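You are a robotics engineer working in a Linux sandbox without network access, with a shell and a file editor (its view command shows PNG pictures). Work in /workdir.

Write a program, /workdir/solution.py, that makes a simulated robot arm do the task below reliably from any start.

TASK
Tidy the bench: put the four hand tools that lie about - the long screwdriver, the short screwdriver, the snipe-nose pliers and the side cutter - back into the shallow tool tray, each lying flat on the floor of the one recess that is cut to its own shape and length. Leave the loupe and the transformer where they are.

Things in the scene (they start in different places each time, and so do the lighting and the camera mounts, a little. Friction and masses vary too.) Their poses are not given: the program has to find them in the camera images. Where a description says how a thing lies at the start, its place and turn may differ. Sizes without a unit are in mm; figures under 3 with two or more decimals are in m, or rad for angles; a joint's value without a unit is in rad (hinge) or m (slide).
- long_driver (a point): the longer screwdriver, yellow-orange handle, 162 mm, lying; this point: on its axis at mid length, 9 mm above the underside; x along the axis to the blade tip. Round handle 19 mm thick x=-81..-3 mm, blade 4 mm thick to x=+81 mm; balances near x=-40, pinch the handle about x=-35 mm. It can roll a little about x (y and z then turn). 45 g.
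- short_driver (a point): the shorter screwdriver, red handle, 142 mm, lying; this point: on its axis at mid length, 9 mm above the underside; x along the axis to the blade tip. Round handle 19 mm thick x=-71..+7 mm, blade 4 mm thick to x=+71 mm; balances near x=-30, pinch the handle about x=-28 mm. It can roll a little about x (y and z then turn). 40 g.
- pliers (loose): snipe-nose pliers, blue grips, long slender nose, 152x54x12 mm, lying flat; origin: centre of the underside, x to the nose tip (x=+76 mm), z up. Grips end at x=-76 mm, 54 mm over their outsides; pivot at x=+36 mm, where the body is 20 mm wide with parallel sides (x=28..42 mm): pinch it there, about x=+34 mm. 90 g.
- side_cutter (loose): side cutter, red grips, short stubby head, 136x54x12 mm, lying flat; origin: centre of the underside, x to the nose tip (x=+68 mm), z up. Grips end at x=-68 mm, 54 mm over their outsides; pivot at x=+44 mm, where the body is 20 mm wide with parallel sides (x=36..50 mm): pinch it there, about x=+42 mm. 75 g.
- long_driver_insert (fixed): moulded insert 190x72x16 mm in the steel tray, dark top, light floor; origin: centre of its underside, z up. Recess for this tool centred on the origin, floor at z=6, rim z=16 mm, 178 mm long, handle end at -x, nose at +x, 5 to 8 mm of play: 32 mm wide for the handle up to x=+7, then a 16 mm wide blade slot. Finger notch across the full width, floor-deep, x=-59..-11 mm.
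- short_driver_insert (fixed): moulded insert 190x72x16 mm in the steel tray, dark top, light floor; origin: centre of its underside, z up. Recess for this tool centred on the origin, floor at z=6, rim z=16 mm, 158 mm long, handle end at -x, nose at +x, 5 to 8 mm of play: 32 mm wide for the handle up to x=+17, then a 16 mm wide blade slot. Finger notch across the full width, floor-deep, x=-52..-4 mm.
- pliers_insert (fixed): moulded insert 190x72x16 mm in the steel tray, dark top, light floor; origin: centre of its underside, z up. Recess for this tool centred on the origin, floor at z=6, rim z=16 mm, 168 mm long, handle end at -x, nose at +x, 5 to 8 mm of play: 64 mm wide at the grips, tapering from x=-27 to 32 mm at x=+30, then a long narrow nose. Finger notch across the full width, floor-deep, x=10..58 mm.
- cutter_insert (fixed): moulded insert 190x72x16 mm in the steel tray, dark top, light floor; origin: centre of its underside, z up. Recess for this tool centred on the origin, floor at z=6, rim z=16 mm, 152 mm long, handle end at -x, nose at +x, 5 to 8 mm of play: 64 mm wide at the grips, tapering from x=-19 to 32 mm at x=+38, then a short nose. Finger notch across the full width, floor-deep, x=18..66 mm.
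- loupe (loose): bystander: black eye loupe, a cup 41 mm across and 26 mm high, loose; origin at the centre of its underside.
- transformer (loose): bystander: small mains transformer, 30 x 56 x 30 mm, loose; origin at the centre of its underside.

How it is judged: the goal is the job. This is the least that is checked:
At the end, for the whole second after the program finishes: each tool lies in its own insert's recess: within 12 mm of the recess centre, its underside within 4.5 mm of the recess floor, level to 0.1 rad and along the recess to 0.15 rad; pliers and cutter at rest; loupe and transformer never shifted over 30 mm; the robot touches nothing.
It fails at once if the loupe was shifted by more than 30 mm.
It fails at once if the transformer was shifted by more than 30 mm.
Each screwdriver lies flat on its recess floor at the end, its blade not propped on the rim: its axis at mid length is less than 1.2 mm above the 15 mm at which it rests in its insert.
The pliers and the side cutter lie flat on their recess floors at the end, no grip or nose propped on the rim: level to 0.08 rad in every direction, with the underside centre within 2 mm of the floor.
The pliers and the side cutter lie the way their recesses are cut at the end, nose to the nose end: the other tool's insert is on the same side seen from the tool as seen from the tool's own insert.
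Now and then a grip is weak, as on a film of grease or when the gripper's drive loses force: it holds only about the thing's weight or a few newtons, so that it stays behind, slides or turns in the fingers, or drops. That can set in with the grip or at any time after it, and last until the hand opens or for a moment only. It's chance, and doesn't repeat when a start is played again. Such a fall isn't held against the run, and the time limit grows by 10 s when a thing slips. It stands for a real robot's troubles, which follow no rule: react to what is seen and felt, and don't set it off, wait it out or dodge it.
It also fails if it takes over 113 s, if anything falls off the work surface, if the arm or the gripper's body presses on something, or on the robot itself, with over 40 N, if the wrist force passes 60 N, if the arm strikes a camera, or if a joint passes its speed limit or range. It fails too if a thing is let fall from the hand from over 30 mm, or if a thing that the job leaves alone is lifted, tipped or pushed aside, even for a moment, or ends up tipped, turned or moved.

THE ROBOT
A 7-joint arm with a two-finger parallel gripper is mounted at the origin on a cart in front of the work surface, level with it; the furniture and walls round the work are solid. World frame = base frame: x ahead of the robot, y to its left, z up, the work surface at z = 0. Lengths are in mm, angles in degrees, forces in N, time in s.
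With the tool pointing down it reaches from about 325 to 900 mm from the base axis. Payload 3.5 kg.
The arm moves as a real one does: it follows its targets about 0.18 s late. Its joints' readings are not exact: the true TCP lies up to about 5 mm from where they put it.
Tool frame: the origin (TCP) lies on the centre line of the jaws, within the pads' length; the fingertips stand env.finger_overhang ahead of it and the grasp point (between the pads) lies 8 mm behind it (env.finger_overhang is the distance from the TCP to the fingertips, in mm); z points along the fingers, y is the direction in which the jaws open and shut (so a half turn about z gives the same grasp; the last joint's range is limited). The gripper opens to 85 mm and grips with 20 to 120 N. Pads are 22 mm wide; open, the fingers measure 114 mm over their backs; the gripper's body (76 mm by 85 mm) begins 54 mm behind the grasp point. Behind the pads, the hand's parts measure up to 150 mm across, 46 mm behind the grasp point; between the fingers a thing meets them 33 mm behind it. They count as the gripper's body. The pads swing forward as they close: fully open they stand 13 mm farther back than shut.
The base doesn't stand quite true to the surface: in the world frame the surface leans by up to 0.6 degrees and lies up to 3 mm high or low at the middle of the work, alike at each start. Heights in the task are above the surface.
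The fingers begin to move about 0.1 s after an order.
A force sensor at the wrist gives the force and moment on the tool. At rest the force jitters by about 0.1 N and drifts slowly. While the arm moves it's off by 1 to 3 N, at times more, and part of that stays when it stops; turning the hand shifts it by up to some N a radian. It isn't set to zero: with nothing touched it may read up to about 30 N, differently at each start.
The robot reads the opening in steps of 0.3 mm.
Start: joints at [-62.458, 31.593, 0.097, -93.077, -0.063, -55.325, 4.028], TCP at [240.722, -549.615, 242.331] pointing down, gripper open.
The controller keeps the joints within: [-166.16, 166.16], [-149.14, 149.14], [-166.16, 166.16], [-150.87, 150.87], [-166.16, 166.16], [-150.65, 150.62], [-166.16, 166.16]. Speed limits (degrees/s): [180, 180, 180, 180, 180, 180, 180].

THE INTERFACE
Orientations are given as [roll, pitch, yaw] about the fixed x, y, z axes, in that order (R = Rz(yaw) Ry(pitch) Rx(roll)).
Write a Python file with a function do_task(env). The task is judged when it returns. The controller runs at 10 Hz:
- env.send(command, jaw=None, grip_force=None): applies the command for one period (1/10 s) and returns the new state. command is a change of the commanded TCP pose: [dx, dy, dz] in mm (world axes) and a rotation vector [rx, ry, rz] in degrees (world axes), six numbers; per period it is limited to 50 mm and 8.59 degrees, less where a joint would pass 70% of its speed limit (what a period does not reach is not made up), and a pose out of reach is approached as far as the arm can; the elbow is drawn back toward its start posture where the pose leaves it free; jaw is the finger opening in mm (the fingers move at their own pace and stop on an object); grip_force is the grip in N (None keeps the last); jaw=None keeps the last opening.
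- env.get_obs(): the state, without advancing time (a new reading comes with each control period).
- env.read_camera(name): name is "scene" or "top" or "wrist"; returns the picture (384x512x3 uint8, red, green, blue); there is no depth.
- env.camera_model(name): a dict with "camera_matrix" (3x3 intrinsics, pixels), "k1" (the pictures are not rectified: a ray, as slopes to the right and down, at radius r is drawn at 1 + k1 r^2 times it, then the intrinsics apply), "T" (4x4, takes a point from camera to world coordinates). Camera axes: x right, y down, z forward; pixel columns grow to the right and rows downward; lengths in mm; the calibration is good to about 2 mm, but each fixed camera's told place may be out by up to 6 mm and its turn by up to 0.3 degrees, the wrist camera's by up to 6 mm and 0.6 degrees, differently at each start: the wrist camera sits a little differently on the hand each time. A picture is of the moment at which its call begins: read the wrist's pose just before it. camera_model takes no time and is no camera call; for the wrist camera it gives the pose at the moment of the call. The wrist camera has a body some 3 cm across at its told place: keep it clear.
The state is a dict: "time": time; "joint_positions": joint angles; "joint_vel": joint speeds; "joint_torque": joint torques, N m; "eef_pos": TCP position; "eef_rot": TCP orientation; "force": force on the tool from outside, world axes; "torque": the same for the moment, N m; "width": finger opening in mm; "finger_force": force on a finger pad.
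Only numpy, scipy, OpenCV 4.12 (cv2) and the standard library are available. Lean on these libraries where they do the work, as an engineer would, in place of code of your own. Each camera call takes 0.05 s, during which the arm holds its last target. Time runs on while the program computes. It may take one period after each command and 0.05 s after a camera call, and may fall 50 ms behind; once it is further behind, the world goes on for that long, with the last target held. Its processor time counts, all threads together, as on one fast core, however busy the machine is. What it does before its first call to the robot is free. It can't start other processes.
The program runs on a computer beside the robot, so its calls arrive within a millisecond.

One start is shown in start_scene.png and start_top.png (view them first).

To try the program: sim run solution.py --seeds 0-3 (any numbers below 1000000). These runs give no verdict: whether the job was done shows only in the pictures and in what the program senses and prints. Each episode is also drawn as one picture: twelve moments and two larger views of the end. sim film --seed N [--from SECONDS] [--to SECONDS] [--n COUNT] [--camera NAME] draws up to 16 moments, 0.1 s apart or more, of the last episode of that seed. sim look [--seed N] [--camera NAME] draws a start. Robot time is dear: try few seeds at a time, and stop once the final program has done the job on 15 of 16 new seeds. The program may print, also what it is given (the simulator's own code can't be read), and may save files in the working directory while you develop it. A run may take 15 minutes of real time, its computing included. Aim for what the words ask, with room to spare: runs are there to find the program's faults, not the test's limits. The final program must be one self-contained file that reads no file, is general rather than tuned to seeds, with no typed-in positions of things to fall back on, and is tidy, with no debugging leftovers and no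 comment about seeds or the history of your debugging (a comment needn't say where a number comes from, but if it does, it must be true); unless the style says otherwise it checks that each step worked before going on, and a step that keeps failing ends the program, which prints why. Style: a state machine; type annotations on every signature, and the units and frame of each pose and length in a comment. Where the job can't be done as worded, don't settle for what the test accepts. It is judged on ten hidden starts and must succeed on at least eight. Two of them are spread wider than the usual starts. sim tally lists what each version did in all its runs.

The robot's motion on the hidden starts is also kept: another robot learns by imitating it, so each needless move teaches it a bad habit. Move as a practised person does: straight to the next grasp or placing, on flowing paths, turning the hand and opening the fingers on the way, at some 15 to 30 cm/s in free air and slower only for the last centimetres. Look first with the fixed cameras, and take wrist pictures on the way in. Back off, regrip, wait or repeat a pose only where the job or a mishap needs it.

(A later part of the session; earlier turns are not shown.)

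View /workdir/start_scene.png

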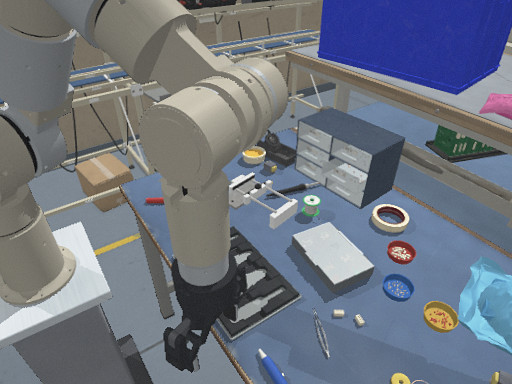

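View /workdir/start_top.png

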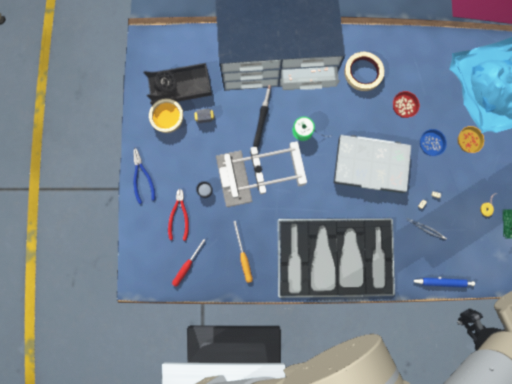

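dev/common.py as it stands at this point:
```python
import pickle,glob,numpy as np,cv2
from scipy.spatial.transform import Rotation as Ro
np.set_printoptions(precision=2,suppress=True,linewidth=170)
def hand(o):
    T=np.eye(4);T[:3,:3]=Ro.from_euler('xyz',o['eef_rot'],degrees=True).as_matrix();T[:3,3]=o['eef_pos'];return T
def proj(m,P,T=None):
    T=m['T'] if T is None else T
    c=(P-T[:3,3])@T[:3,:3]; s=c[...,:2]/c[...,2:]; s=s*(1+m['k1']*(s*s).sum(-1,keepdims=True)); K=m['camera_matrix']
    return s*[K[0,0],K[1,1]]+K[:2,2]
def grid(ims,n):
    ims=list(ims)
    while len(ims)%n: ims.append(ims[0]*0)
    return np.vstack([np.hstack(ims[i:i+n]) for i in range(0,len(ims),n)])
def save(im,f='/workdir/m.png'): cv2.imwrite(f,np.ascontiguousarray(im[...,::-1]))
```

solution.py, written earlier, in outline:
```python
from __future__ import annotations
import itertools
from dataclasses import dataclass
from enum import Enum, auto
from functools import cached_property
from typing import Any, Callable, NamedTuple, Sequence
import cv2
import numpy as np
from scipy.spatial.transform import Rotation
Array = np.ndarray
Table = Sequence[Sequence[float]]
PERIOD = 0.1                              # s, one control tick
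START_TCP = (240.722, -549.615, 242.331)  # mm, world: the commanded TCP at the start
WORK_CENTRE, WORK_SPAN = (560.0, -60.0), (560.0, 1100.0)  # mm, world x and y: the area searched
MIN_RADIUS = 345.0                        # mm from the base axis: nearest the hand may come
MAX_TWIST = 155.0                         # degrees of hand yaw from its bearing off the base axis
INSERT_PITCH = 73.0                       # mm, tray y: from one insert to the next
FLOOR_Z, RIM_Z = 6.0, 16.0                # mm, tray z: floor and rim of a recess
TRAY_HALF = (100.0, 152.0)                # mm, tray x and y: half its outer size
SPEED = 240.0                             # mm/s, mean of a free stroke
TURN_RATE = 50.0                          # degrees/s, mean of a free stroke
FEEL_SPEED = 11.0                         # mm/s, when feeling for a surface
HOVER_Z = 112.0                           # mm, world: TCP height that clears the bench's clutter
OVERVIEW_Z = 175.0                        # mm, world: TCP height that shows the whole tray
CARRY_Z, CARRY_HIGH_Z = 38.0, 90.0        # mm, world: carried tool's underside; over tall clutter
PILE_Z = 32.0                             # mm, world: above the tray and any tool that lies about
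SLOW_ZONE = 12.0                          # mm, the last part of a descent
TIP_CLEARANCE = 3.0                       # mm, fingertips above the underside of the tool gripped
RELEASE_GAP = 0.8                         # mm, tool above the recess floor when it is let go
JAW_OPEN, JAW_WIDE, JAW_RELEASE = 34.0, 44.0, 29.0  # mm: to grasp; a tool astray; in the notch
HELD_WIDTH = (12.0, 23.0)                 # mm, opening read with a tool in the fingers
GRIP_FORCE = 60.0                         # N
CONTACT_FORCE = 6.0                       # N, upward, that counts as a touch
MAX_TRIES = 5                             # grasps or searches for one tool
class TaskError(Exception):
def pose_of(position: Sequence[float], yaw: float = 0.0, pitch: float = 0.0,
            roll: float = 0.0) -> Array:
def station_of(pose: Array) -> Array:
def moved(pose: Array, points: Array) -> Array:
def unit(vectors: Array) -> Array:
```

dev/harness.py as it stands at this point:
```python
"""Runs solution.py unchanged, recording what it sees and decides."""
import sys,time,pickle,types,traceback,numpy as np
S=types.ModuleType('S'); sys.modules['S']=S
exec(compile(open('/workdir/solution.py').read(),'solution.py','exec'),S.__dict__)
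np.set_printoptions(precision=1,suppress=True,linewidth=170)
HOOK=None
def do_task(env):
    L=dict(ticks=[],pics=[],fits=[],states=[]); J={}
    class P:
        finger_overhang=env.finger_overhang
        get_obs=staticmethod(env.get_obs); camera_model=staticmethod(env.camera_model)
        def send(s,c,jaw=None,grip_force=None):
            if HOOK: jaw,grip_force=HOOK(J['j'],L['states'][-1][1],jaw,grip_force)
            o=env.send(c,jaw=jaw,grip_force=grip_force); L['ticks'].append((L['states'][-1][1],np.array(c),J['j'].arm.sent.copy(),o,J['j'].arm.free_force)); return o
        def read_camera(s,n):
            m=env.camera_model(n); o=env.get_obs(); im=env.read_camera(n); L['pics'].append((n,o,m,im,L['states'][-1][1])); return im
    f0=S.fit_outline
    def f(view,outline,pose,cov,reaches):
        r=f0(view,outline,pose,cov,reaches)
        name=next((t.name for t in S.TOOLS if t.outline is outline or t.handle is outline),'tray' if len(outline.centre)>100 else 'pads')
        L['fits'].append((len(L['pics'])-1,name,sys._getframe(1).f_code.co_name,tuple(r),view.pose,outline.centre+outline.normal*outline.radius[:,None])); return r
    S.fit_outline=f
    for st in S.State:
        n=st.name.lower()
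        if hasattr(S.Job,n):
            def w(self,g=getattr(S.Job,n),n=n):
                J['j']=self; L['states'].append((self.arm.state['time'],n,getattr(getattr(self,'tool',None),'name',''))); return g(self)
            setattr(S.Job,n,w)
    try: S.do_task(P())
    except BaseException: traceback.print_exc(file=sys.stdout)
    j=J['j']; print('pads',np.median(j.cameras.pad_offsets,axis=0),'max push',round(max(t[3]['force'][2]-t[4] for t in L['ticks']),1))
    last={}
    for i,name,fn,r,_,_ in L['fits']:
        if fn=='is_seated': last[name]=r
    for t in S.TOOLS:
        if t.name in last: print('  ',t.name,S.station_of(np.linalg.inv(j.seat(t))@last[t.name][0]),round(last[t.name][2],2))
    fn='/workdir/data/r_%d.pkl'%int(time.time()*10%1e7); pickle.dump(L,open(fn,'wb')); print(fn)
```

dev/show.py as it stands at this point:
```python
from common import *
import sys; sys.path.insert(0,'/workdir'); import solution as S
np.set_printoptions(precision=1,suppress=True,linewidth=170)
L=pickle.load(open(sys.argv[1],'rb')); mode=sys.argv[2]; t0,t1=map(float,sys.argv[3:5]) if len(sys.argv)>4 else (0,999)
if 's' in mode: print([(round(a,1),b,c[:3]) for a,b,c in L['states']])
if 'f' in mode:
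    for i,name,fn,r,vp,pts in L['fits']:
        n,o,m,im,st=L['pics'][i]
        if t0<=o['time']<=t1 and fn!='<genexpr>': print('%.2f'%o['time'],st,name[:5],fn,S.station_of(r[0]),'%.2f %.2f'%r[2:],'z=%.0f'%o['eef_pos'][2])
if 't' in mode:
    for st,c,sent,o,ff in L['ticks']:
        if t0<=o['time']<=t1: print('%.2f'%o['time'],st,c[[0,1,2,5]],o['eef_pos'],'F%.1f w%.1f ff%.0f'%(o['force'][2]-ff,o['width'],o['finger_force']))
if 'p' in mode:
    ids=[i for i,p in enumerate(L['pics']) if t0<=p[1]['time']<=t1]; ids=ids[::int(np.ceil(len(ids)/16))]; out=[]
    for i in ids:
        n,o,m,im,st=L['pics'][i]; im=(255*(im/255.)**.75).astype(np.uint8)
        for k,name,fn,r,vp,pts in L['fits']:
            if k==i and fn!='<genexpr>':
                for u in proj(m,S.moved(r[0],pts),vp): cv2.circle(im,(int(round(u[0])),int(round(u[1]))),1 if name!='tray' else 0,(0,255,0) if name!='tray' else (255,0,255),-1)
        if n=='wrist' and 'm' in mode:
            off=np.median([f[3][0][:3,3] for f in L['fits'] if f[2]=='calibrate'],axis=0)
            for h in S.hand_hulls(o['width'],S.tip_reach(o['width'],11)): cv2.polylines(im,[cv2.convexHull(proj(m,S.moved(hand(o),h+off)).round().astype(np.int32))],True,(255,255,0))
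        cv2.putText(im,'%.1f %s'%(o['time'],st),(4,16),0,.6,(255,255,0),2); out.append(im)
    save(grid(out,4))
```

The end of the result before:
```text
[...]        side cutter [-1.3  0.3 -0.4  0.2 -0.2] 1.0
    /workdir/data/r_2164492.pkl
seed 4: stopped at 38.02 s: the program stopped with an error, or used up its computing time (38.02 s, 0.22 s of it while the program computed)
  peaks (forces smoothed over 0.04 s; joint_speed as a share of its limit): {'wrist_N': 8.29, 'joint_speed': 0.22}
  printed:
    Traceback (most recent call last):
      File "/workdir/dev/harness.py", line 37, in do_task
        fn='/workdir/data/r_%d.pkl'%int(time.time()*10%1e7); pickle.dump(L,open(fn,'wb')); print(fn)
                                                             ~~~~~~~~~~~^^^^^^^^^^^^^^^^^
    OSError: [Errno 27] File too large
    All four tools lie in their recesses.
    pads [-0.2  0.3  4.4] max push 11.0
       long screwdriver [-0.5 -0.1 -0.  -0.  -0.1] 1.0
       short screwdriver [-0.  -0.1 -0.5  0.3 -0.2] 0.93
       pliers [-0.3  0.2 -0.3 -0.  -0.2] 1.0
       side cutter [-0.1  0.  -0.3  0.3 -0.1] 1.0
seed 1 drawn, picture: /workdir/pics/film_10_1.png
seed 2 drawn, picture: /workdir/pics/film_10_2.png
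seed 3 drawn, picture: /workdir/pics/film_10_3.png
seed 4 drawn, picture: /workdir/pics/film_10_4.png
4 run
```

```bash
cd /workdir; find data -name 'r_*' -size +60M -delete
python3 - <<'E'
s=open('dev/harness.py').read()
s=s.replace("    fn='/workdir/data","    import cv2; L['pics']=[(a,b,c,cv2.imencode('.jpg',im,[1,97,cv2.IMWRITE_JPEG_SAMPLING_FACTOR,cv2.IMWRITE_JPEG_SAMPLING_FACTOR_444])[1],e) for a,b,c,im,e in L['pics']]\n    fn='/workdir/data")
s=s.replace("print('pads',","print([(round(a,1),b) for a,b,c in L['states'] if b in('approach','search','set_down','inspect')]); print('pads',").replace("round(max(t[3]['force'][2]-t[4] for t in L['ticks']),1)","max((round(float(t[3]['force'][2]-t[4]),1),t[0],round(t[3]['time'],1)) for t in L['ticks'])")
open('dev/harness.py','w').write(s)
s=open('dev/show.py').read()
s=s.replace("im=(255*(im/255.)","im=cv2.imdecode(im,1) if im.ndim<3 else im; im=(255*(im/255.)")
open('dev/show.py','w').write(s)
E
sim film --seed 1 --from 21 --to 28.5 --n 16 --camera wrist; sim film --seed 2 --from 32.5 --to 40 --n 16 --camera wrist; ls -t pics | head -3
```

```text
picture: /workdir/pics/part_0_1.png
picture: /workdir/pics/part_1_2.png
part_1_2.png
part_0_1.png
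film_10_4.png
```

View /workdir/pics/part_0_1.png

View /workdir/pics/part_1_2.png

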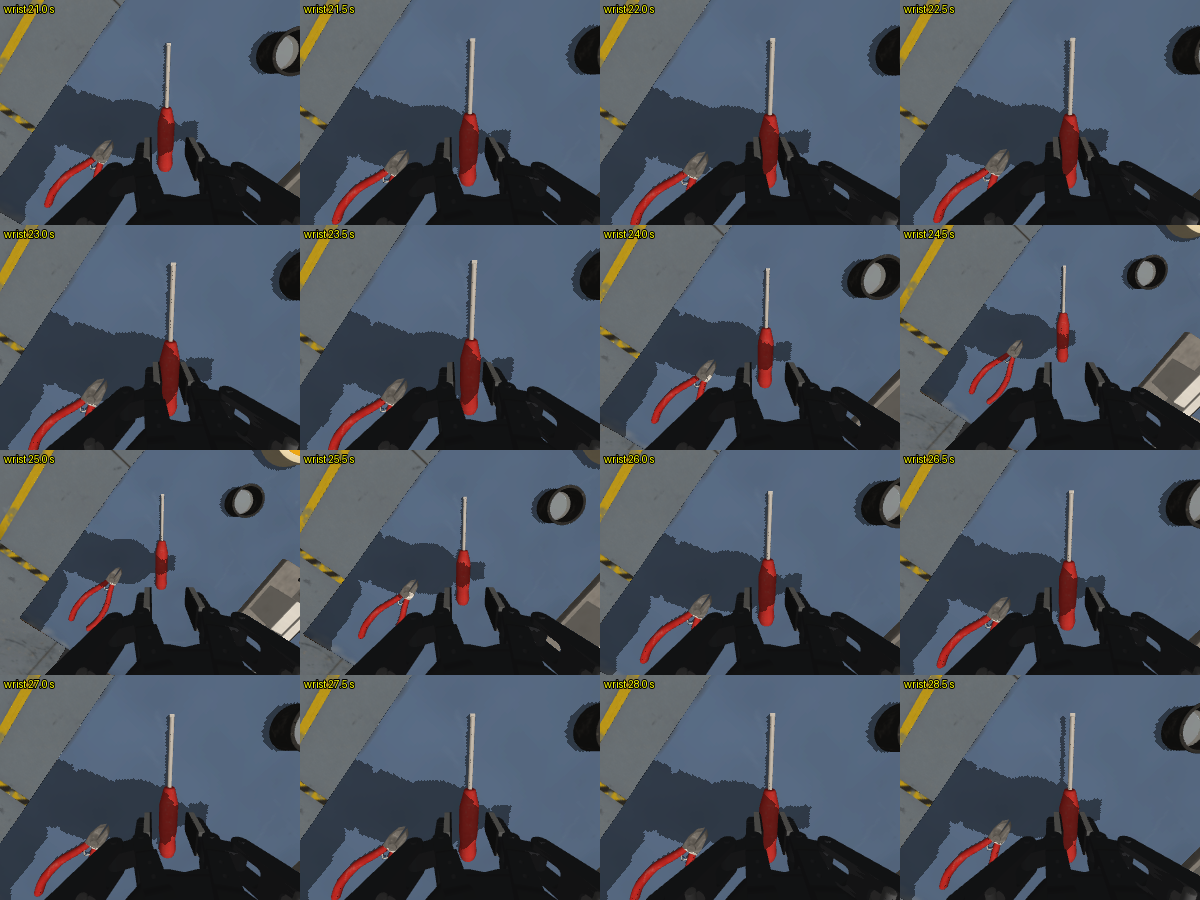

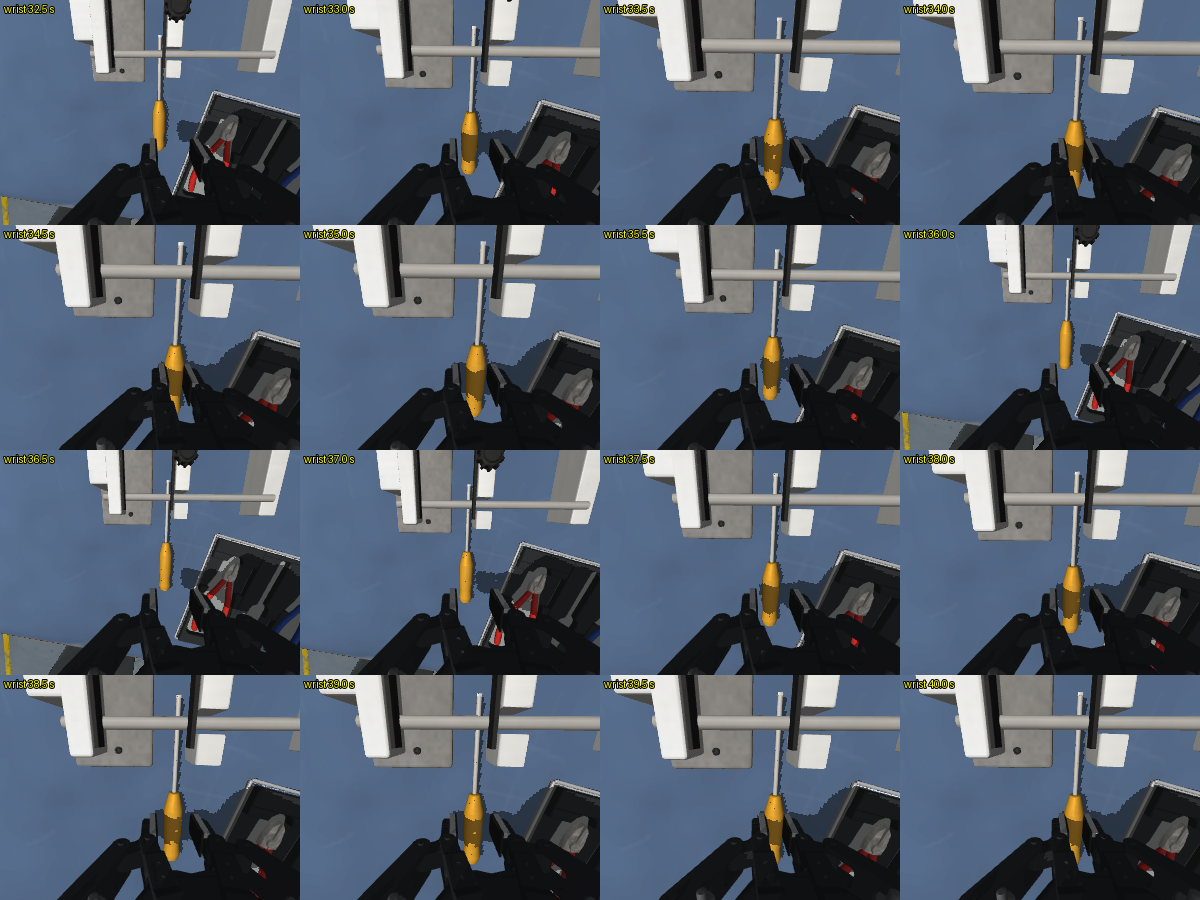

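```bash
cd /workdir; sim run dev/harness.py --seeds 5-10 | grep -v drawn
```

```text
seed 5: ran (38.38 s, 0.33 s of it while the program computed)
  peaks (forces smoothed over 0.04 s; joint_speed as a share of its limit): {'wrist_N': 8.38, 'joint_speed': 0.22}
  printed:
    All four tools lie in their recesses.
    [(0.0, 'approach'), (7.9, 'approach'), (16.2, 'approach'), (26.1, 'approach'), (35.9, 'inspect')]
    pads [2.5 1.5 2.4] max push (12.1, 'grip', 4.8)
       long screwdriver [ 0.4 -1.4 -0.5  0.4 -0.3] 1.0
       short screwdriver [-0.3 -0.1  0.2 -0.  -0.1] 0.98
       pliers [ 0.4  0.2 -0.4  0.2 -0.3] 1.0
       side cutter [-0.1  0.1 -0.4  0.2 -0.2] 1.0
    /workdir/data/r_2167948.pkl
seed 6: ran (46.34 s, 0.39 s of it while the program computed)
  peaks (forces smoothed over 0.04 s; joint_speed as a share of its limit): {'wrist_N': 25.13, 'joint_speed': 0.21}
  printed:
    21.3 s: the pliers slipped on the way
    All four tools lie in their recesses.
    [(0.0, 'approach'), (8.7, 'approach'), (17.0, 'approach'), (21.3, 'set_down'), (22.2, 'search'), (24.1, 'approach'), (33.5, 'approach'), (43.8, 'inspect')]
    pads [-1.2  2.  -4.3] max push (25.9, 'set_down', 21.9)
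       long screwdriver [-0.4 -0.1  0.2 -0.  -0. ] 1.0
       short screwdriver [-0.1 -0.2 -0.2  0.  -0.1] 1.0
       pliers [ 0.6 -0.1 -0.3 -0.1 -0.2] 1.0
       side cutter [ 1.5  0.6 -0.4  0.  -0.2] 1.0
    /workdir/data/r_2168501.pkl
seed 7: ran (37.16 s, 0.36 s of it while the program computed)
  peaks (forces smoothed over 0.04 s; joint_speed as a share of its limit): {'wrist_N': 11.3, 'joint_speed': 0.19}
  printed:
    All four tools lie in their recesses.
    [(0.0, 'approach'), (7.7, 'approach'), (15.3, 'approach'), (24.9, 'approach'), (34.8, 'inspect')]
    pads [-1.2 -1.4 -1.8] max push (16.6, 'grip', 10.6)
       long screwdriver [-0.5  0.1  0.3 -0.1 -0.1] 1.0
       short screwdriver [-0.1 -1.2  0.5  0.2  0. ] 1.0
       pliers [-0.1  0.4 -0.6 -0.  -0.3] 1.0
       side cutter [-0.4 -0.1 -0.2 -0.1 -0.1] 1.0
    /workdir/data/r_2168074.pkl
seed 8: ran (50.74 s, 0.39 s of it while the program computed)
  peaks (forces smoothed over 0.04 s; joint_speed as a share of its limit): {'wrist_N': 45.38, 'joint_speed': 0.25}
  printed:
    13.6 s: the pliers slipped on the way
    20.9 s: the pliers slipped on the way
    All four tools lie in their recesses.
    [(0.0, 'approach'), (9.3, 'approach'), (13.6, 'set_down'), (14.4, 'search'), (16.3, 'approach'), (20.9, 'set_down'), (22.4, 'search'), (24.3, 'approach'), (31.4, 'approach'), (39.5, 'approach'), (48.5, 'inspect')]
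    pads [-2.9 -2.1 -1.9] max push (45.8, 'set_down', 22.1)
       long screwdriver [-0.6 -0.2  0.1 -0.2 -0.1] 0.98
       short screwdriver [-0.6 -0.6  0.2  0.1 -0. ] 0.98
       pliers [-2.3 -2.2 -0.3 -0.1 -0.1] 1.0
       side cutter [-0.4 -0.8 -0.3  0.1 -0.1] 1.0
    /workdir/data/r_2169836.pkl
seed 9: ran (40.84 s, 0.39 s of it while the program computed)
  peaks (forces smoothed over 0.04 s; joint_speed as a share of its limit): {'wrist_N': 11.18, 'joint_speed': 0.23}
  printed:
    All four tools lie in their recesses.
    [(0.0, 'approach'), (9.6, 'approach'), (19.6, 'approach'), (29.0, 'approach'), (38.6, 'inspect')]
    pads [-1.5  2.6 -1.7] max push (11.9, 'grip', 33.3)
       long screwdriver [ 1.7 -1.2 -0.5  0.3 -0.2] 0.98
       short screwdriver [ 1.2 -0.2 -0.3  0.2 -0.1] 1.0
       pliers [ 1.6  1.2 -0.3  0.  -0.1] 1.0
       side cutter [ 2.4  1.4  0.   0.2 -0.2] 1.0
    /workdir/data/r_2170958.pkl
seed 10: ran (44.1 s, 0.4 s of it while the program computed)
  peaks (forces smoothed over 0.04 s; joint_speed as a share of its limit): {'wrist_N': 37.34, 'joint_speed': 0.22}
  printed:
    4.8 s: the short screwdriver slipped on the way
    All four tools lie in their recesses.
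    [(0.0, 'approach'), (4.8, 'set_down'), (6.2, 'search'), (7.2, 'approach'), (14.6, 'approach'), (23.4, 'approach'), (32.3, 'approach'), (41.5, 'inspect')]
    pads [-4.9 -3.5  2.5] max push (59.8, 'set_down', 5.9)
       long screwdriver [-0.1 -0.2 -0.5  0.1 -0.2] 1.0
       short screwdriver [-0.4 -0.7  0.2  0.1  0. ] 1.0
       pliers [-0.8  0.6 -0.1 -0.  -0.1] 1.0
       side cutter [-0.7 -0.1 -0.3  0.1 -0.1] 1.0
    /workdir/data/r_2169904.pkl
6 run
```

```bash
cd /workdir; python3 dev/show.py data/r_2168501.pkl tf 20.4 22.5 | grep -v tray; echo; python3 dev/show.py data/r_2169836.pkl tf 12.8 14.6| grep -v tray; echo; python3 dev/show.py data/r_2169836.pkl tf 19.4 24.5| grep -v tray; echo; python3 dev/show.py data/r_2169904.pkl tf 4.0 6.4| grep -v tray; python3 dev/show.py data/r_2169836.pkl p 19.4 25
```

View /workdir/m.png

```text
21.14 grip plier grip [-0.7  0.4 14.5 -0.1  0.1] 0.92 0.24 z=15
20.44 descend [ 0.  -0.  -2.5 -0. ] [462.7 179.6  26.2] F0.3 w34.0 ff0
20.54 descend [ 0.  -0.  -2.3 -0. ] [462.6 179.6  21.8] F0.4 w34.0 ff0
20.64 descend [ 0.   0.  -1.7  0. ] [462.8 179.7  19. ] F-0.0 w34.0 ff0
20.74 descend [ 0.   0.  -0.7  0. ] [462.9 179.8  16.9] F-0.3 w34.0 ff0
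20.84 grip [0. 0. 0. 0.] [462.7 179.8  15.5] F0.1 w34.0 ff0
20.94 grip [0. 0. 0. 0.] [462.7 179.8  14.9] F-0.3 w20.6 ff0
21.04 grip [0. 0. 0. 0.] [462.9 179.8  15. ] F8.7 w16.0 ff58
21.14 grip [0. 0. 0. 0.] [463.  179.9  15. ] F5.5 w16.0 ff59
21.29 carry [0.  0.  2.8 0. ] [463.  179.9  14.7] F0.2 w18.3 ff7
21.39 set_down [0.  0.  3.5 0. ] [462.3 179.7  15.2] F-0.6 w18.3 ff6
21.49 set_down [0.  0.  0.5 0. ] [462.3 179.8  17.8] F-0.5 w18.3 ff5
21.59 set_down [ 0.  0. -2.  0.] [462.8 180.   20.1] F2.6 w17.4 ff6
21.69 set_down [ 0.  0. -2.  0.] [463.2 179.8  20.5] F6.8 w12.9 ff8
21.79 set_down [ 0.   0.  -2.1  0. ] [463.5 180.2  20. ] F15.6 w13.2 ff11
21.89 set_down [0.  0.  5.4 0. ] [464.3 180.3  19.3] F25.9 w15.4 ff13
21.99 set_down [0. 0. 0. 0.] [464.3 180.1  19.6] F11.5 w16.3 ff6
22.09 set_down [0. 0. 0. 0.] [463.1 179.2  19.9] F0.4 w28.3 ff1
22.19 set_down [0. 0. 0. 0.] [462.9 179.6  20.2] F1.1 w28.9 ff1
22.29 search [0.  0.  5.8 0. ] [462.6 179.4  20.4] F-1.1 w28.9 ff0
22.39 search [ 0.   0.  10.8  0. ] [461.8 179.4  23. ] F-2.1 w34.0 ff0
22.49 search [ 0.   0.  14.2  0. ] [461.2 179.5  30.5] F-1.3 w34.0 ff0

13.43 grip plier grip [-0.2  0.2 14.5  0.2  0.5] 0.91 0.22 z=16
12.83 descend [ 0.   0.  -2.3 -0. ] [455.7  61.6  22.5] F0.2 w34.0 ff0
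12.93 descend [ 0.   0.  -1.7  0. ] [456.1  61.6  19.7] F-0.4 w34.0 ff0
13.03 descend [ 0.   0.  -0.7  0. ] [456.2  61.6  17.6] F-0.8 w34.0 ff0
13.13 grip [0. 0. 0. 0.] [456.1  61.6  16.2] F-0.3 w34.0 ff0
13.23 grip [0. 0. 0. 0.] [456.1  61.6  15.6] F-0.3 w20.6 ff0
13.33 grip [0. 0. 0. 0.] [456.2  61.6  15.7] F12.5 w15.7 ff59
13.43 grip [0. 0. 0. 0.] [456.3  61.6  15.6] F5.1 w15.7 ff60
13.58 carry [0.  0.  2.8 0. ] [456.   61.5  14.9] F0.9 w18.3 ff7
13.68 set_down [0.  0.  3.5 0. ] [455.8  61.5  16. ] F-0.6 w18.3 ff5
13.78 set_down [0.  0.  0.4 0. ] [456.   61.6  18.8] F0.7 w18.3 ff3
13.88 set_down [ 0.   0.  -2.2  0. ] [456.5  61.6  21. ] F1.3 w12.9 ff9
13.98 set_down [ 0.   0.  -2.2  0. ] [457.   61.5  21.2] F10.9 w7.4 ff12
14.08 set_down [0.  0.  4.4 0. ] [457.3  61.2  20.9] F24.3 w8.6 ff14
14.18 set_down [0. 0. 0. 0.] [457.4  61.2  21.1] F11.1 w8.6 ff7
14.28 set_down [0. 0. 0. 0.] [456.4  61.6  21.3] F0.7 w21.7 ff0
14.38 set_down [0. 0. 0. 0.] [455.7  61.5  21.4] F-0.2 w28.9 ff0
14.48 search [0.  0.  5.7 0. ] [455.6  61.5  21.6] F-0.7 w28.9 ff0
14.58 search [ 0.   0.  10.7  0. ] [455.2  61.7  24.3] F-0.7 w34.0 ff0

20.03 grip plier grip [-0.1  0.2 14.3  0.2  0.7] 0.91 0.22 z=16
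20.18 carry plier watch_load [-0.1  0.2 14.3  0.2  0.7] 0.91 0.22 z=16
20.18 carry plier watch_load [-0.1  0.2 14.3  0.2  1.3] 0.91 0.22 z=16
20.43 carry plier watch_load [-0.1  0.2 14.3  0.2  0.7] 0.91 0.22 z=21
20.43 carry plier watch_load [-0.   0.2 14.4  0.2  1.2] 0.91 0.22 z=21
20.68 carry plier watch_load [-0.1  0.2 14.3  0.2  0.7] 0.91 0.22 z=38
20.68 carry plier watch_load [-0.2  0.2 14.4  0.2  1.1] 0.91 0.22 z=38
20.93 carry plier watch_load [-0.1  0.2 14.3  0.2  0.7] 0.82 0.22 z=51
20.93 carry plier watch_load [ 1.1  0.1 14.9  0.2  9.7] 0.93 0.28 z=51
23.38 search plier find_from_wrist [350.8  28.6   7.  171.4  -1.7] 0.42 0.77 z=111
23.38 search plier find_from_wrist [358.6  32.4  27.5 168.1  -3.4] 0.49 0.61 z=111
24.33 search plier find_from_wrist [464.1  -7.    4.  -24.7  -1.4] 0.98 1.00 z=214
24.33 search plier find_from_wrist [464.7  -6.9   9.7 -24.5  -4. ] 0.98 1.00 z=214
24.33 search plier is_seated [ 495.2 -160.1   10.5    2.7    0.2] 0.16 1.00 z=214
19.43 descend [ 0.   0.  -1.1  0. ] [453.6  58.2  19.5] F0.8 w34.0 ff0
19.53 descend [ 0.   0.  -1.1  0. ] [453.6  58.2  18.4] F-0.2 w34.0 ff0
19.63 descend [ 0.   0.  -1.1  0. ] [453.6  58.2  17.3] F0.4 w34.0 ff0
19.73 grip [0. 0. 0. 0.] [453.6  58.2  16.2] F0.0 w34.0 ff0
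19.83 grip [0. 0. 0. 0.] [453.5  58.2  15.6] F-0.1 w20.6 ff0
19.93 grip [0. 0. 0. 0.] [453.7  58.1  15.7] F8.8 w15.7 ff59
20.03 grip [0. 0. 0. 0.] [453.7  58.1  15.7] F8.0 w15.7 ff59
20.18 carry [0.  0.  2.7 0. ] [453.7  58.1  15.7] F7.6 w15.7 ff59
20.33 carry [0.  0.  6.8 0. ] [453.4  58.3  16.8] F-0.9 w15.7 ff58
20.43 carry [0.  0.  8.9 0. ] [452.7  58.3  20.6] F-1.1 w15.7 ff58
20.58 carry [ 0.7 -3.6  8.9  0.6] [453.5  58.   31.2] F-0.6 w15.7 ff58
20.68 carry [ 1.9 -9.9  6.8  1.7] [453.7  56.7  37.6] F-0.1 w15.7 ff58
20.83 carry [  2.8 -15.1   2.7   2.6] [456.3  46.7  47.5] F-0.1 w15.4 ff59
20.93 carry [  3.6 -19.2   0.    3.3] [458.7  37.6  50.6] F-0.6 w15.4 ff59
21.08 set_down [  2.1 -11.    0.    1.9] [462.1  15.8  52.5] F-0.3 w15.4 ff59
21.18 set_down [ 0.8 -4.4 -2.   0.8] [464.    6.   52.7] F-0.1 w15.4 ff59
21.28 set_down [ 0.   0.  -5.1  0. ] [464.9  -1.7  52. ] F0.5 w15.4 ff59
21.38 set_down [ 0.  0. -7.  0.] [465.9  -4.1  48.8] F-0.4 w15.4 ff59
21.48 set_down [ 0.   0.  -7.7  0. ] [465.8  -4.5  42.8] F-0.3 w15.4 ff59
21.58 set_down [ 0.  0. -7.  0.] [465.5  -4.6  35.4] F0.3 w15.4 ff59
21.68 set_down [ 0.   0.  -5.1  0. ] [465.4  -4.7  28.2] F2.3 w15.4 ff59
21.78 set_down [ 0.   0.  -3.2  0. ] [465.3  -4.8  22.2] F2.6 w15.4 ff59
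21.88 set_down [ 0.   0.  -1.2  0. ] [465.2  -4.9  17.9] F2.9 w15.4 ff59
21.98 set_down [ 0.   0.  -1.2  0. ] [465.2  -5.   16.8] F35.3 w15.4 ff63
22.08 set_down [0.  0.  4.5 0. ] [465.2  -5.   16.6] F45.8 w15.4 ff65
22.18 set_down [0. 0. 0. 0.] [465.2  -5.   16.8] F28.5 w15.4 ff62
22.28 set_down [0. 0. 0. 0.] [464.8  -4.5  15.9] F-1.5 w28.0 ff0
22.38 set_down [0. 0. 0. 0.] [465.2  -4.7  16.5] F-0.8 w28.9 ff0
22.48 search [0. 0. 6. 0.] [464.9  -5.   16.9] F-1.0 w28.9 ff0
22.58 search [ 0.   0.  11.2  0. ] [464.3  -5.   19.8] F-1.3 w34.0 ff0
22.68 search [ 0.   0.  14.7  0. ] [464.5  -5.1  27.9] F-1.2 w34.0 ff0
22.78 search [ 0.   0.  16.9  0. ] [465.1  -5.   40.5] F-1.1 w34.0 ff0
22.88 search [ 0.   0.  16.9  0. ] [465.5  -4.8  55.8] F-0.5 w34.0 ff0
22.98 search [-1.2  0.6 14.7 -0. ] [465.8  -4.8  72.2] F-0.9 w34.0 ff0
23.08 search [-2.9  1.3 10.4 -0. ] [465.4  -4.4  87.9] F0.7 w34.0 ff0
23.18 search [-3.5  1.6  3.9 -0. ] [463.7  -3.6 100.8] F1.3 w34.0 ff0
23.28 search [-2.9  1.3  0.  -0. ] [461.7  -2.2 108.5] F1.1 w34.0 ff0
23.38 search [-1.2  0.6  0.  -0. ] [457.7  -1.1 110.9] F0.2 w34.0 ff0
23.53 search [-0.9  0.4  3.9  0. ] [454.   -0.  111.3] F-0.6 w34.0 ff0
23.63 search [-2.4  1.1 10.4  0. ] [452.6   0.3 113.4] F-1.0 w34.0 ff0
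23.73 search [-3.4  1.6 15.   0. ] [450.5   1.1 120.2] F-0.6 w34.0 ff0
23.83 search [-4.1  1.8 17.8  0. ] [447.4   2.4 132.1] F-1.9 w34.0 ff0
23.93 search [-4.3  1.9 18.8  0. ] [444.8   4.1 148.2] F0.5 w34.0 ff0
24.03 search [-4.1  1.8 17.8  0. ] [441.    6.  165.9] F0.8 w34.0 ff0
24.13 search [-3.4  1.6 15.   0. ] [437.1   7.9 183.9] F0.7 w34.0 ff0
24.23 search [-2.4  1.1 10.4  0. ] [433.5   9.6 200.4] F0.3 w34.0 ff0
24.33 search [-0.9  0.4  3.9  0. ] [430.6  10.9 213.6] F1.1 w34.0 ff0
24.48 approach [ 1.2 -0.7 -3.9 -0. ] [428.8  11.9 222.9] F1.3 w34.0 ff0

4.69 grip short grip [-0.1 -0.1 14.7 -0.2  0.3] 1.00 0.63 z=16
4.09 descend [-0.   0.  -2.4 -0. ] [385.2 -81.1  22.5] F-0.2 w34.0 ff0
4.19 descend [ 0.   0.  -1.7  0. ] [385.8 -81.2  19.7] F0.3 w34.0 ff0
4.29 descend [ 0.   0.  -0.7  0. ] [385.9 -81.2  17.6] F0.6 w34.0 ff0
4.39 grip [0. 0. 0. 0.] [385.9 -81.2  16.2] F0.2 w34.0 ff0
4.49 grip [0. 0. 0. 0.] [385.9 -81.2  15.6] F-0.1 w20.6 ff0
4.59 grip [0. 0. 0. 0.] [386.1 -81.3  15.7] F14.0 w16.3 ff60
4.69 grip [0. 0. 0. 0.] [386.1 -81.3  15.7] F9.3 w16.3 ff60
4.84 carry [0.  0.  2.8 0. ] [386.5 -81.3  15.4] F0.2 w18.6 ff5
4.94 set_down [0.  0.  3.5 0. ] [385.6 -81.1  16.2] F-0.3 w18.9 ff1
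5.04 set_down [0.  0.  0.4 0. ] [385.6 -81.2  18.9] F0.1 w18.9 ff1
5.14 set_down [ 0.   0.  -2.2  0. ] [386.2 -81.3  20.9] F0.3 w18.9 ff0
5.24 set_down [ 0.   0.  -2.2  0. ] [386.3 -81.2  20.7] F0.4 w18.6 ff1
5.34 set_down [ 0.   0.  -2.2  0. ] [385.9 -81.1  18.9] F-0.1 w18.9 ff1
5.44 set_down [ 0.   0.  -1.2  0. ] [385.7 -81.1  16.6] F-0.5 w18.9 ff1
5.54 set_down [ 0.   0.  -1.2  0. ] [385.5 -81.1  14.8] F-0.1 w18.9 ff1
5.64 set_down [ 0.   0.  -1.2  0. ] [385.6 -81.2  13.5] F0.6 w18.9 ff1
5.74 set_down [ 0.   0.  -1.2  0. ] [385.8 -81.2  12.4] F-0.3 w18.9 ff1
5.84 set_down [ 0.   0.  -1.2  0. ] [386.  -81.5  11.7] F9.5 w18.9 ff5
5.94 set_down [0. 0. 3. 0.] [386.4 -82.3  11.6] F59.8 w19.2 ff31
6.04 set_down [0. 0. 0. 0.] [386.4 -82.3  11.9] F16.4 w16.6 ff67
6.14 set_down [0. 0. 0. 0.] [386.2 -81.4  11.6] F-0.5 w28.6 ff0
6.24 set_down [0. 0. 0. 0.] [385.8 -81.2  11.6] F-0.1 w28.9 ff0
6.34 search [0.  0.  6.3 0. ] [385.5 -81.2  12. ] F-0.4 w28.9 ff0
```

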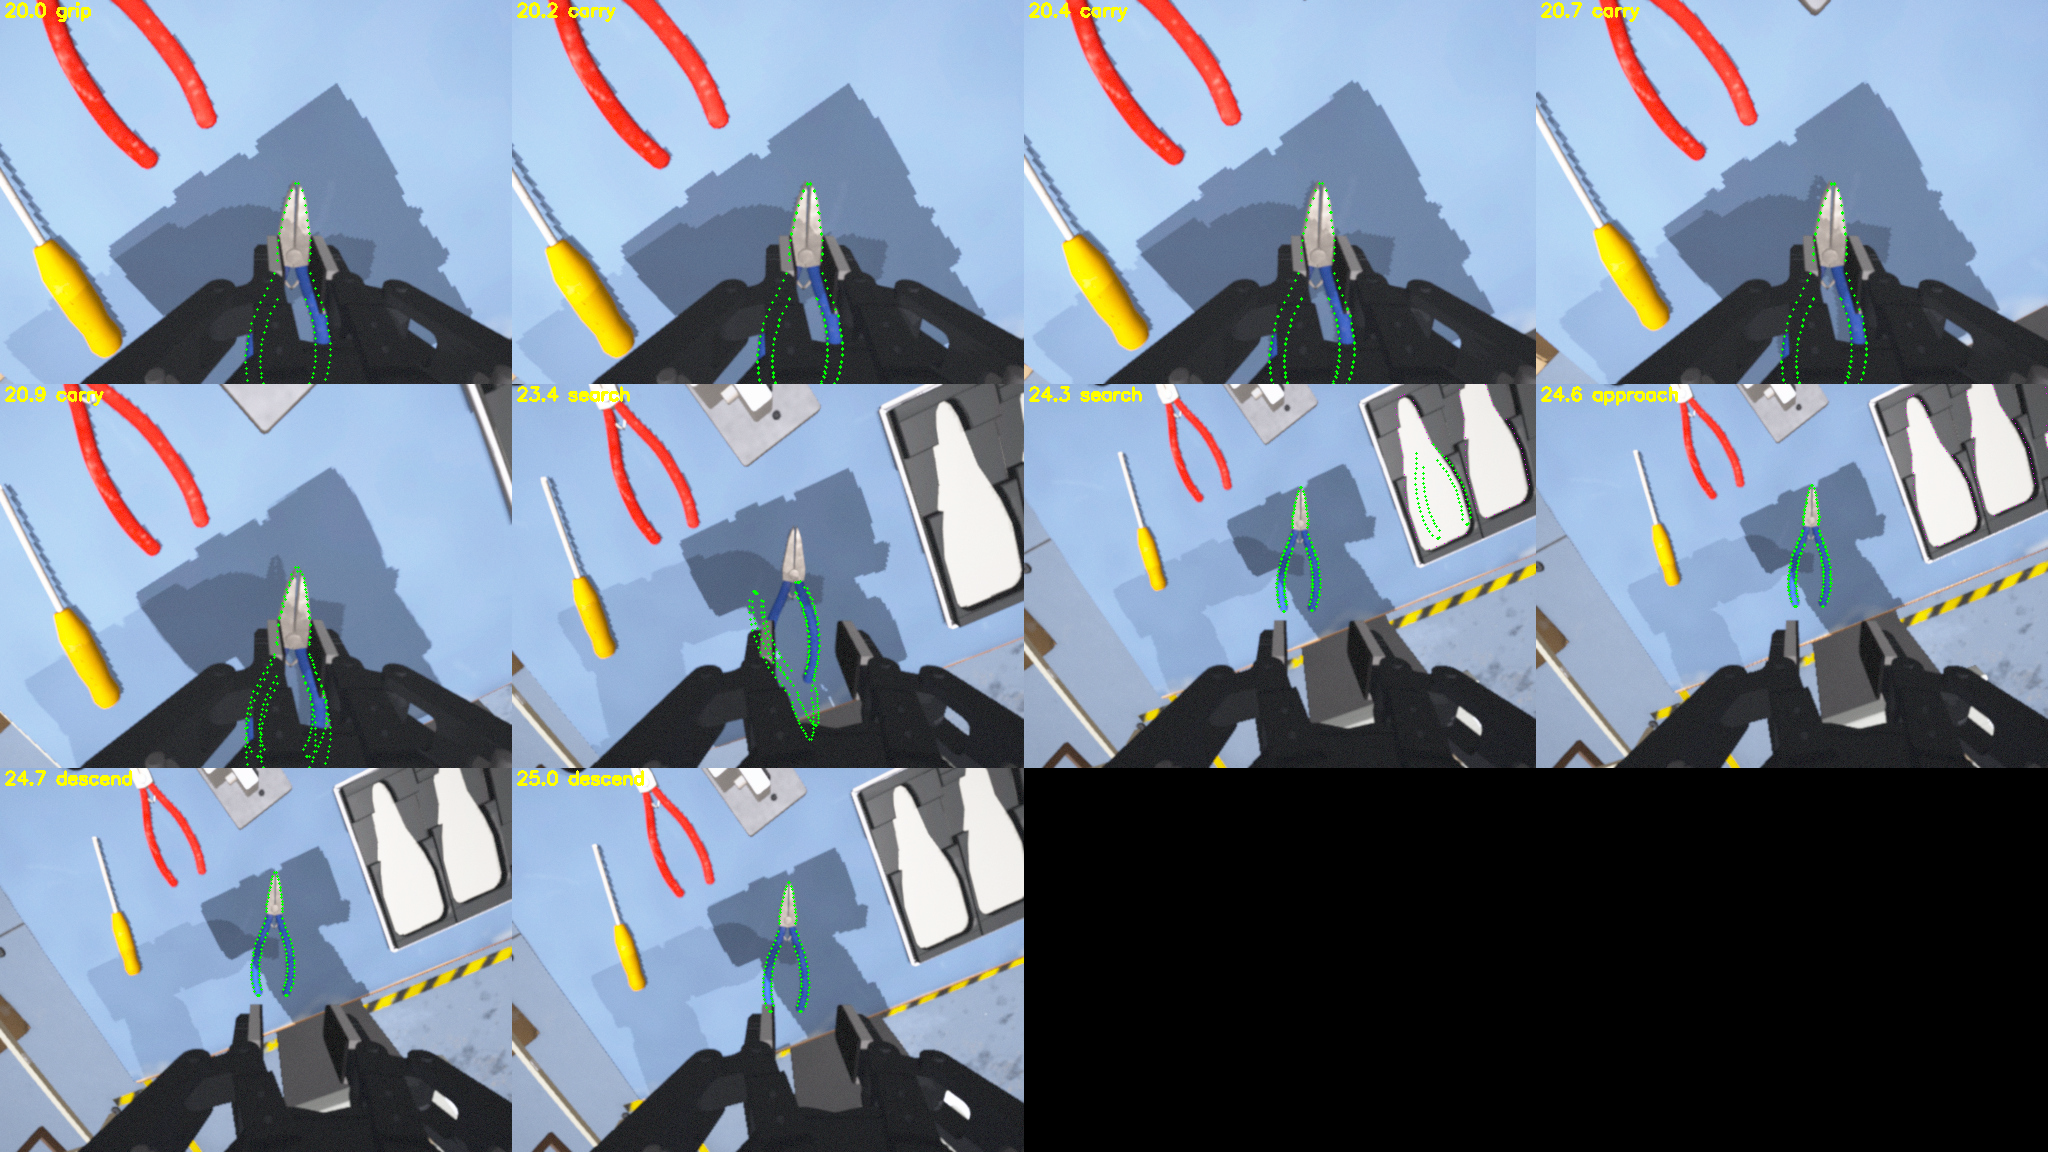

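```bash
cd /workdir; cat > dev/a8.py <<'E'
from common import *
import sys; sys.path.insert(0,'/workdir'); import solution as S
T=S.TOOLS[2]
for f in sorted(glob.glob('data/r_*')):
    L=pickle.load(open(f,'rb'))
    for kind in ('find_from_top','find_from_wrist'):
      for i,name,fn,r,vp,pts in L['fits']:
        if name=='pliers' and fn==kind and r[2]>.8:
            n,o,m,im,st=L['pics'][i]; im=cv2.imdecode(im,1) if im.ndim<3 else im
            v=S.View(cv2.GaussianBlur(im.astype(np.float32),(3,3),.6 if n=='wrist' else .01),m['camera_matrix'],m['k1'],vp)
            a=v.sample(S.moved(r[0],T.handle.centre)[None])[0]; b=v.sample(S.moved(r[0],T.handle.centre+10*T.handle.normal)[None])[0]
            q=lambda c,k:np.nanpercentile((c[:,2]-c[:,k])/(c[:,2]+8),[10,90])
            print(n[:3],np.nanmedian(a,0).round(),np.nanmedian(b,0).round(),'BG',q(a,1),q(b,1),'BR',q(a,0),q(b,0)); break
E
python3 dev/a8.py
```

```text
top [ 49.  79. 172.] [ 92. 117. 155.] BG [0.5  0.53] [0.22 0.24] BR [0.65 0.69] [0.38 0.39]
wri [ 46.  94. 220.] [119. 160. 219.] BG [0.51 0.57] [0.25 0.27] BR [0.68 0.78] [0.44 0.45]
top [ 49.  79. 175.] [100. 125. 164.] BG [0.48 0.54] [0.21 0.23] BR [0.64 0.71] [0.36 0.38]
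top [ 41.  67. 155.] [ 81. 104. 140.] BG [0.52 0.55] [0.23 0.25] BR [0.67 0.72] [0.39 0.41]
wri [ 40.  81. 201.] [ 99. 134. 188.] BG [0.54 0.59] [0.26 0.28] BR [0.71 0.8 ] [0.44 0.46]
top [ 44.  69. 159.] [ 81. 105. 144.] BG [0.51 0.55] [0.25 0.27] BR [0.65 0.71] [0.41 0.42]
wri [ 38.  84. 209.] [ 98. 135. 190.] BG [0.54 0.59] [0.27 0.29] BR [0.72 0.8 ] [0.46 0.47]
top [ 53.  84. 180.] [103. 126. 160.] BG [0.49 0.52] [0.19 0.21] BR [0.63 0.69] [0.33 0.35]
wri [ 48.  91. 210.] [115. 147. 195.] BG [0.53 0.56] [0.23 0.25] BR [0.69 0.77] [0.38 0.4 ]
top [ 56.  83. 169.] [100. 123. 161.] BG [0.47 0.5 ] [0.22 0.23] BR [0.61 0.66] [0.36 0.37]
wri [ 27.  43. 100.] [49. 66. 90.] BG [0.5  0.58] [0.24 0.26] BR [0.68 0.79] [0.41 0.43]
top [ 49.  79. 175.] [ 93. 118. 157.] BG [0.5  0.54] [0.22 0.25] BR [0.65 0.71] [0.38 0.4 ]
wri [ 48.  86. 199.] [ 98. 134. 187.] BG [0.53 0.56] [0.27 0.28] BR [0.7  0.75] [0.45 0.46]
```

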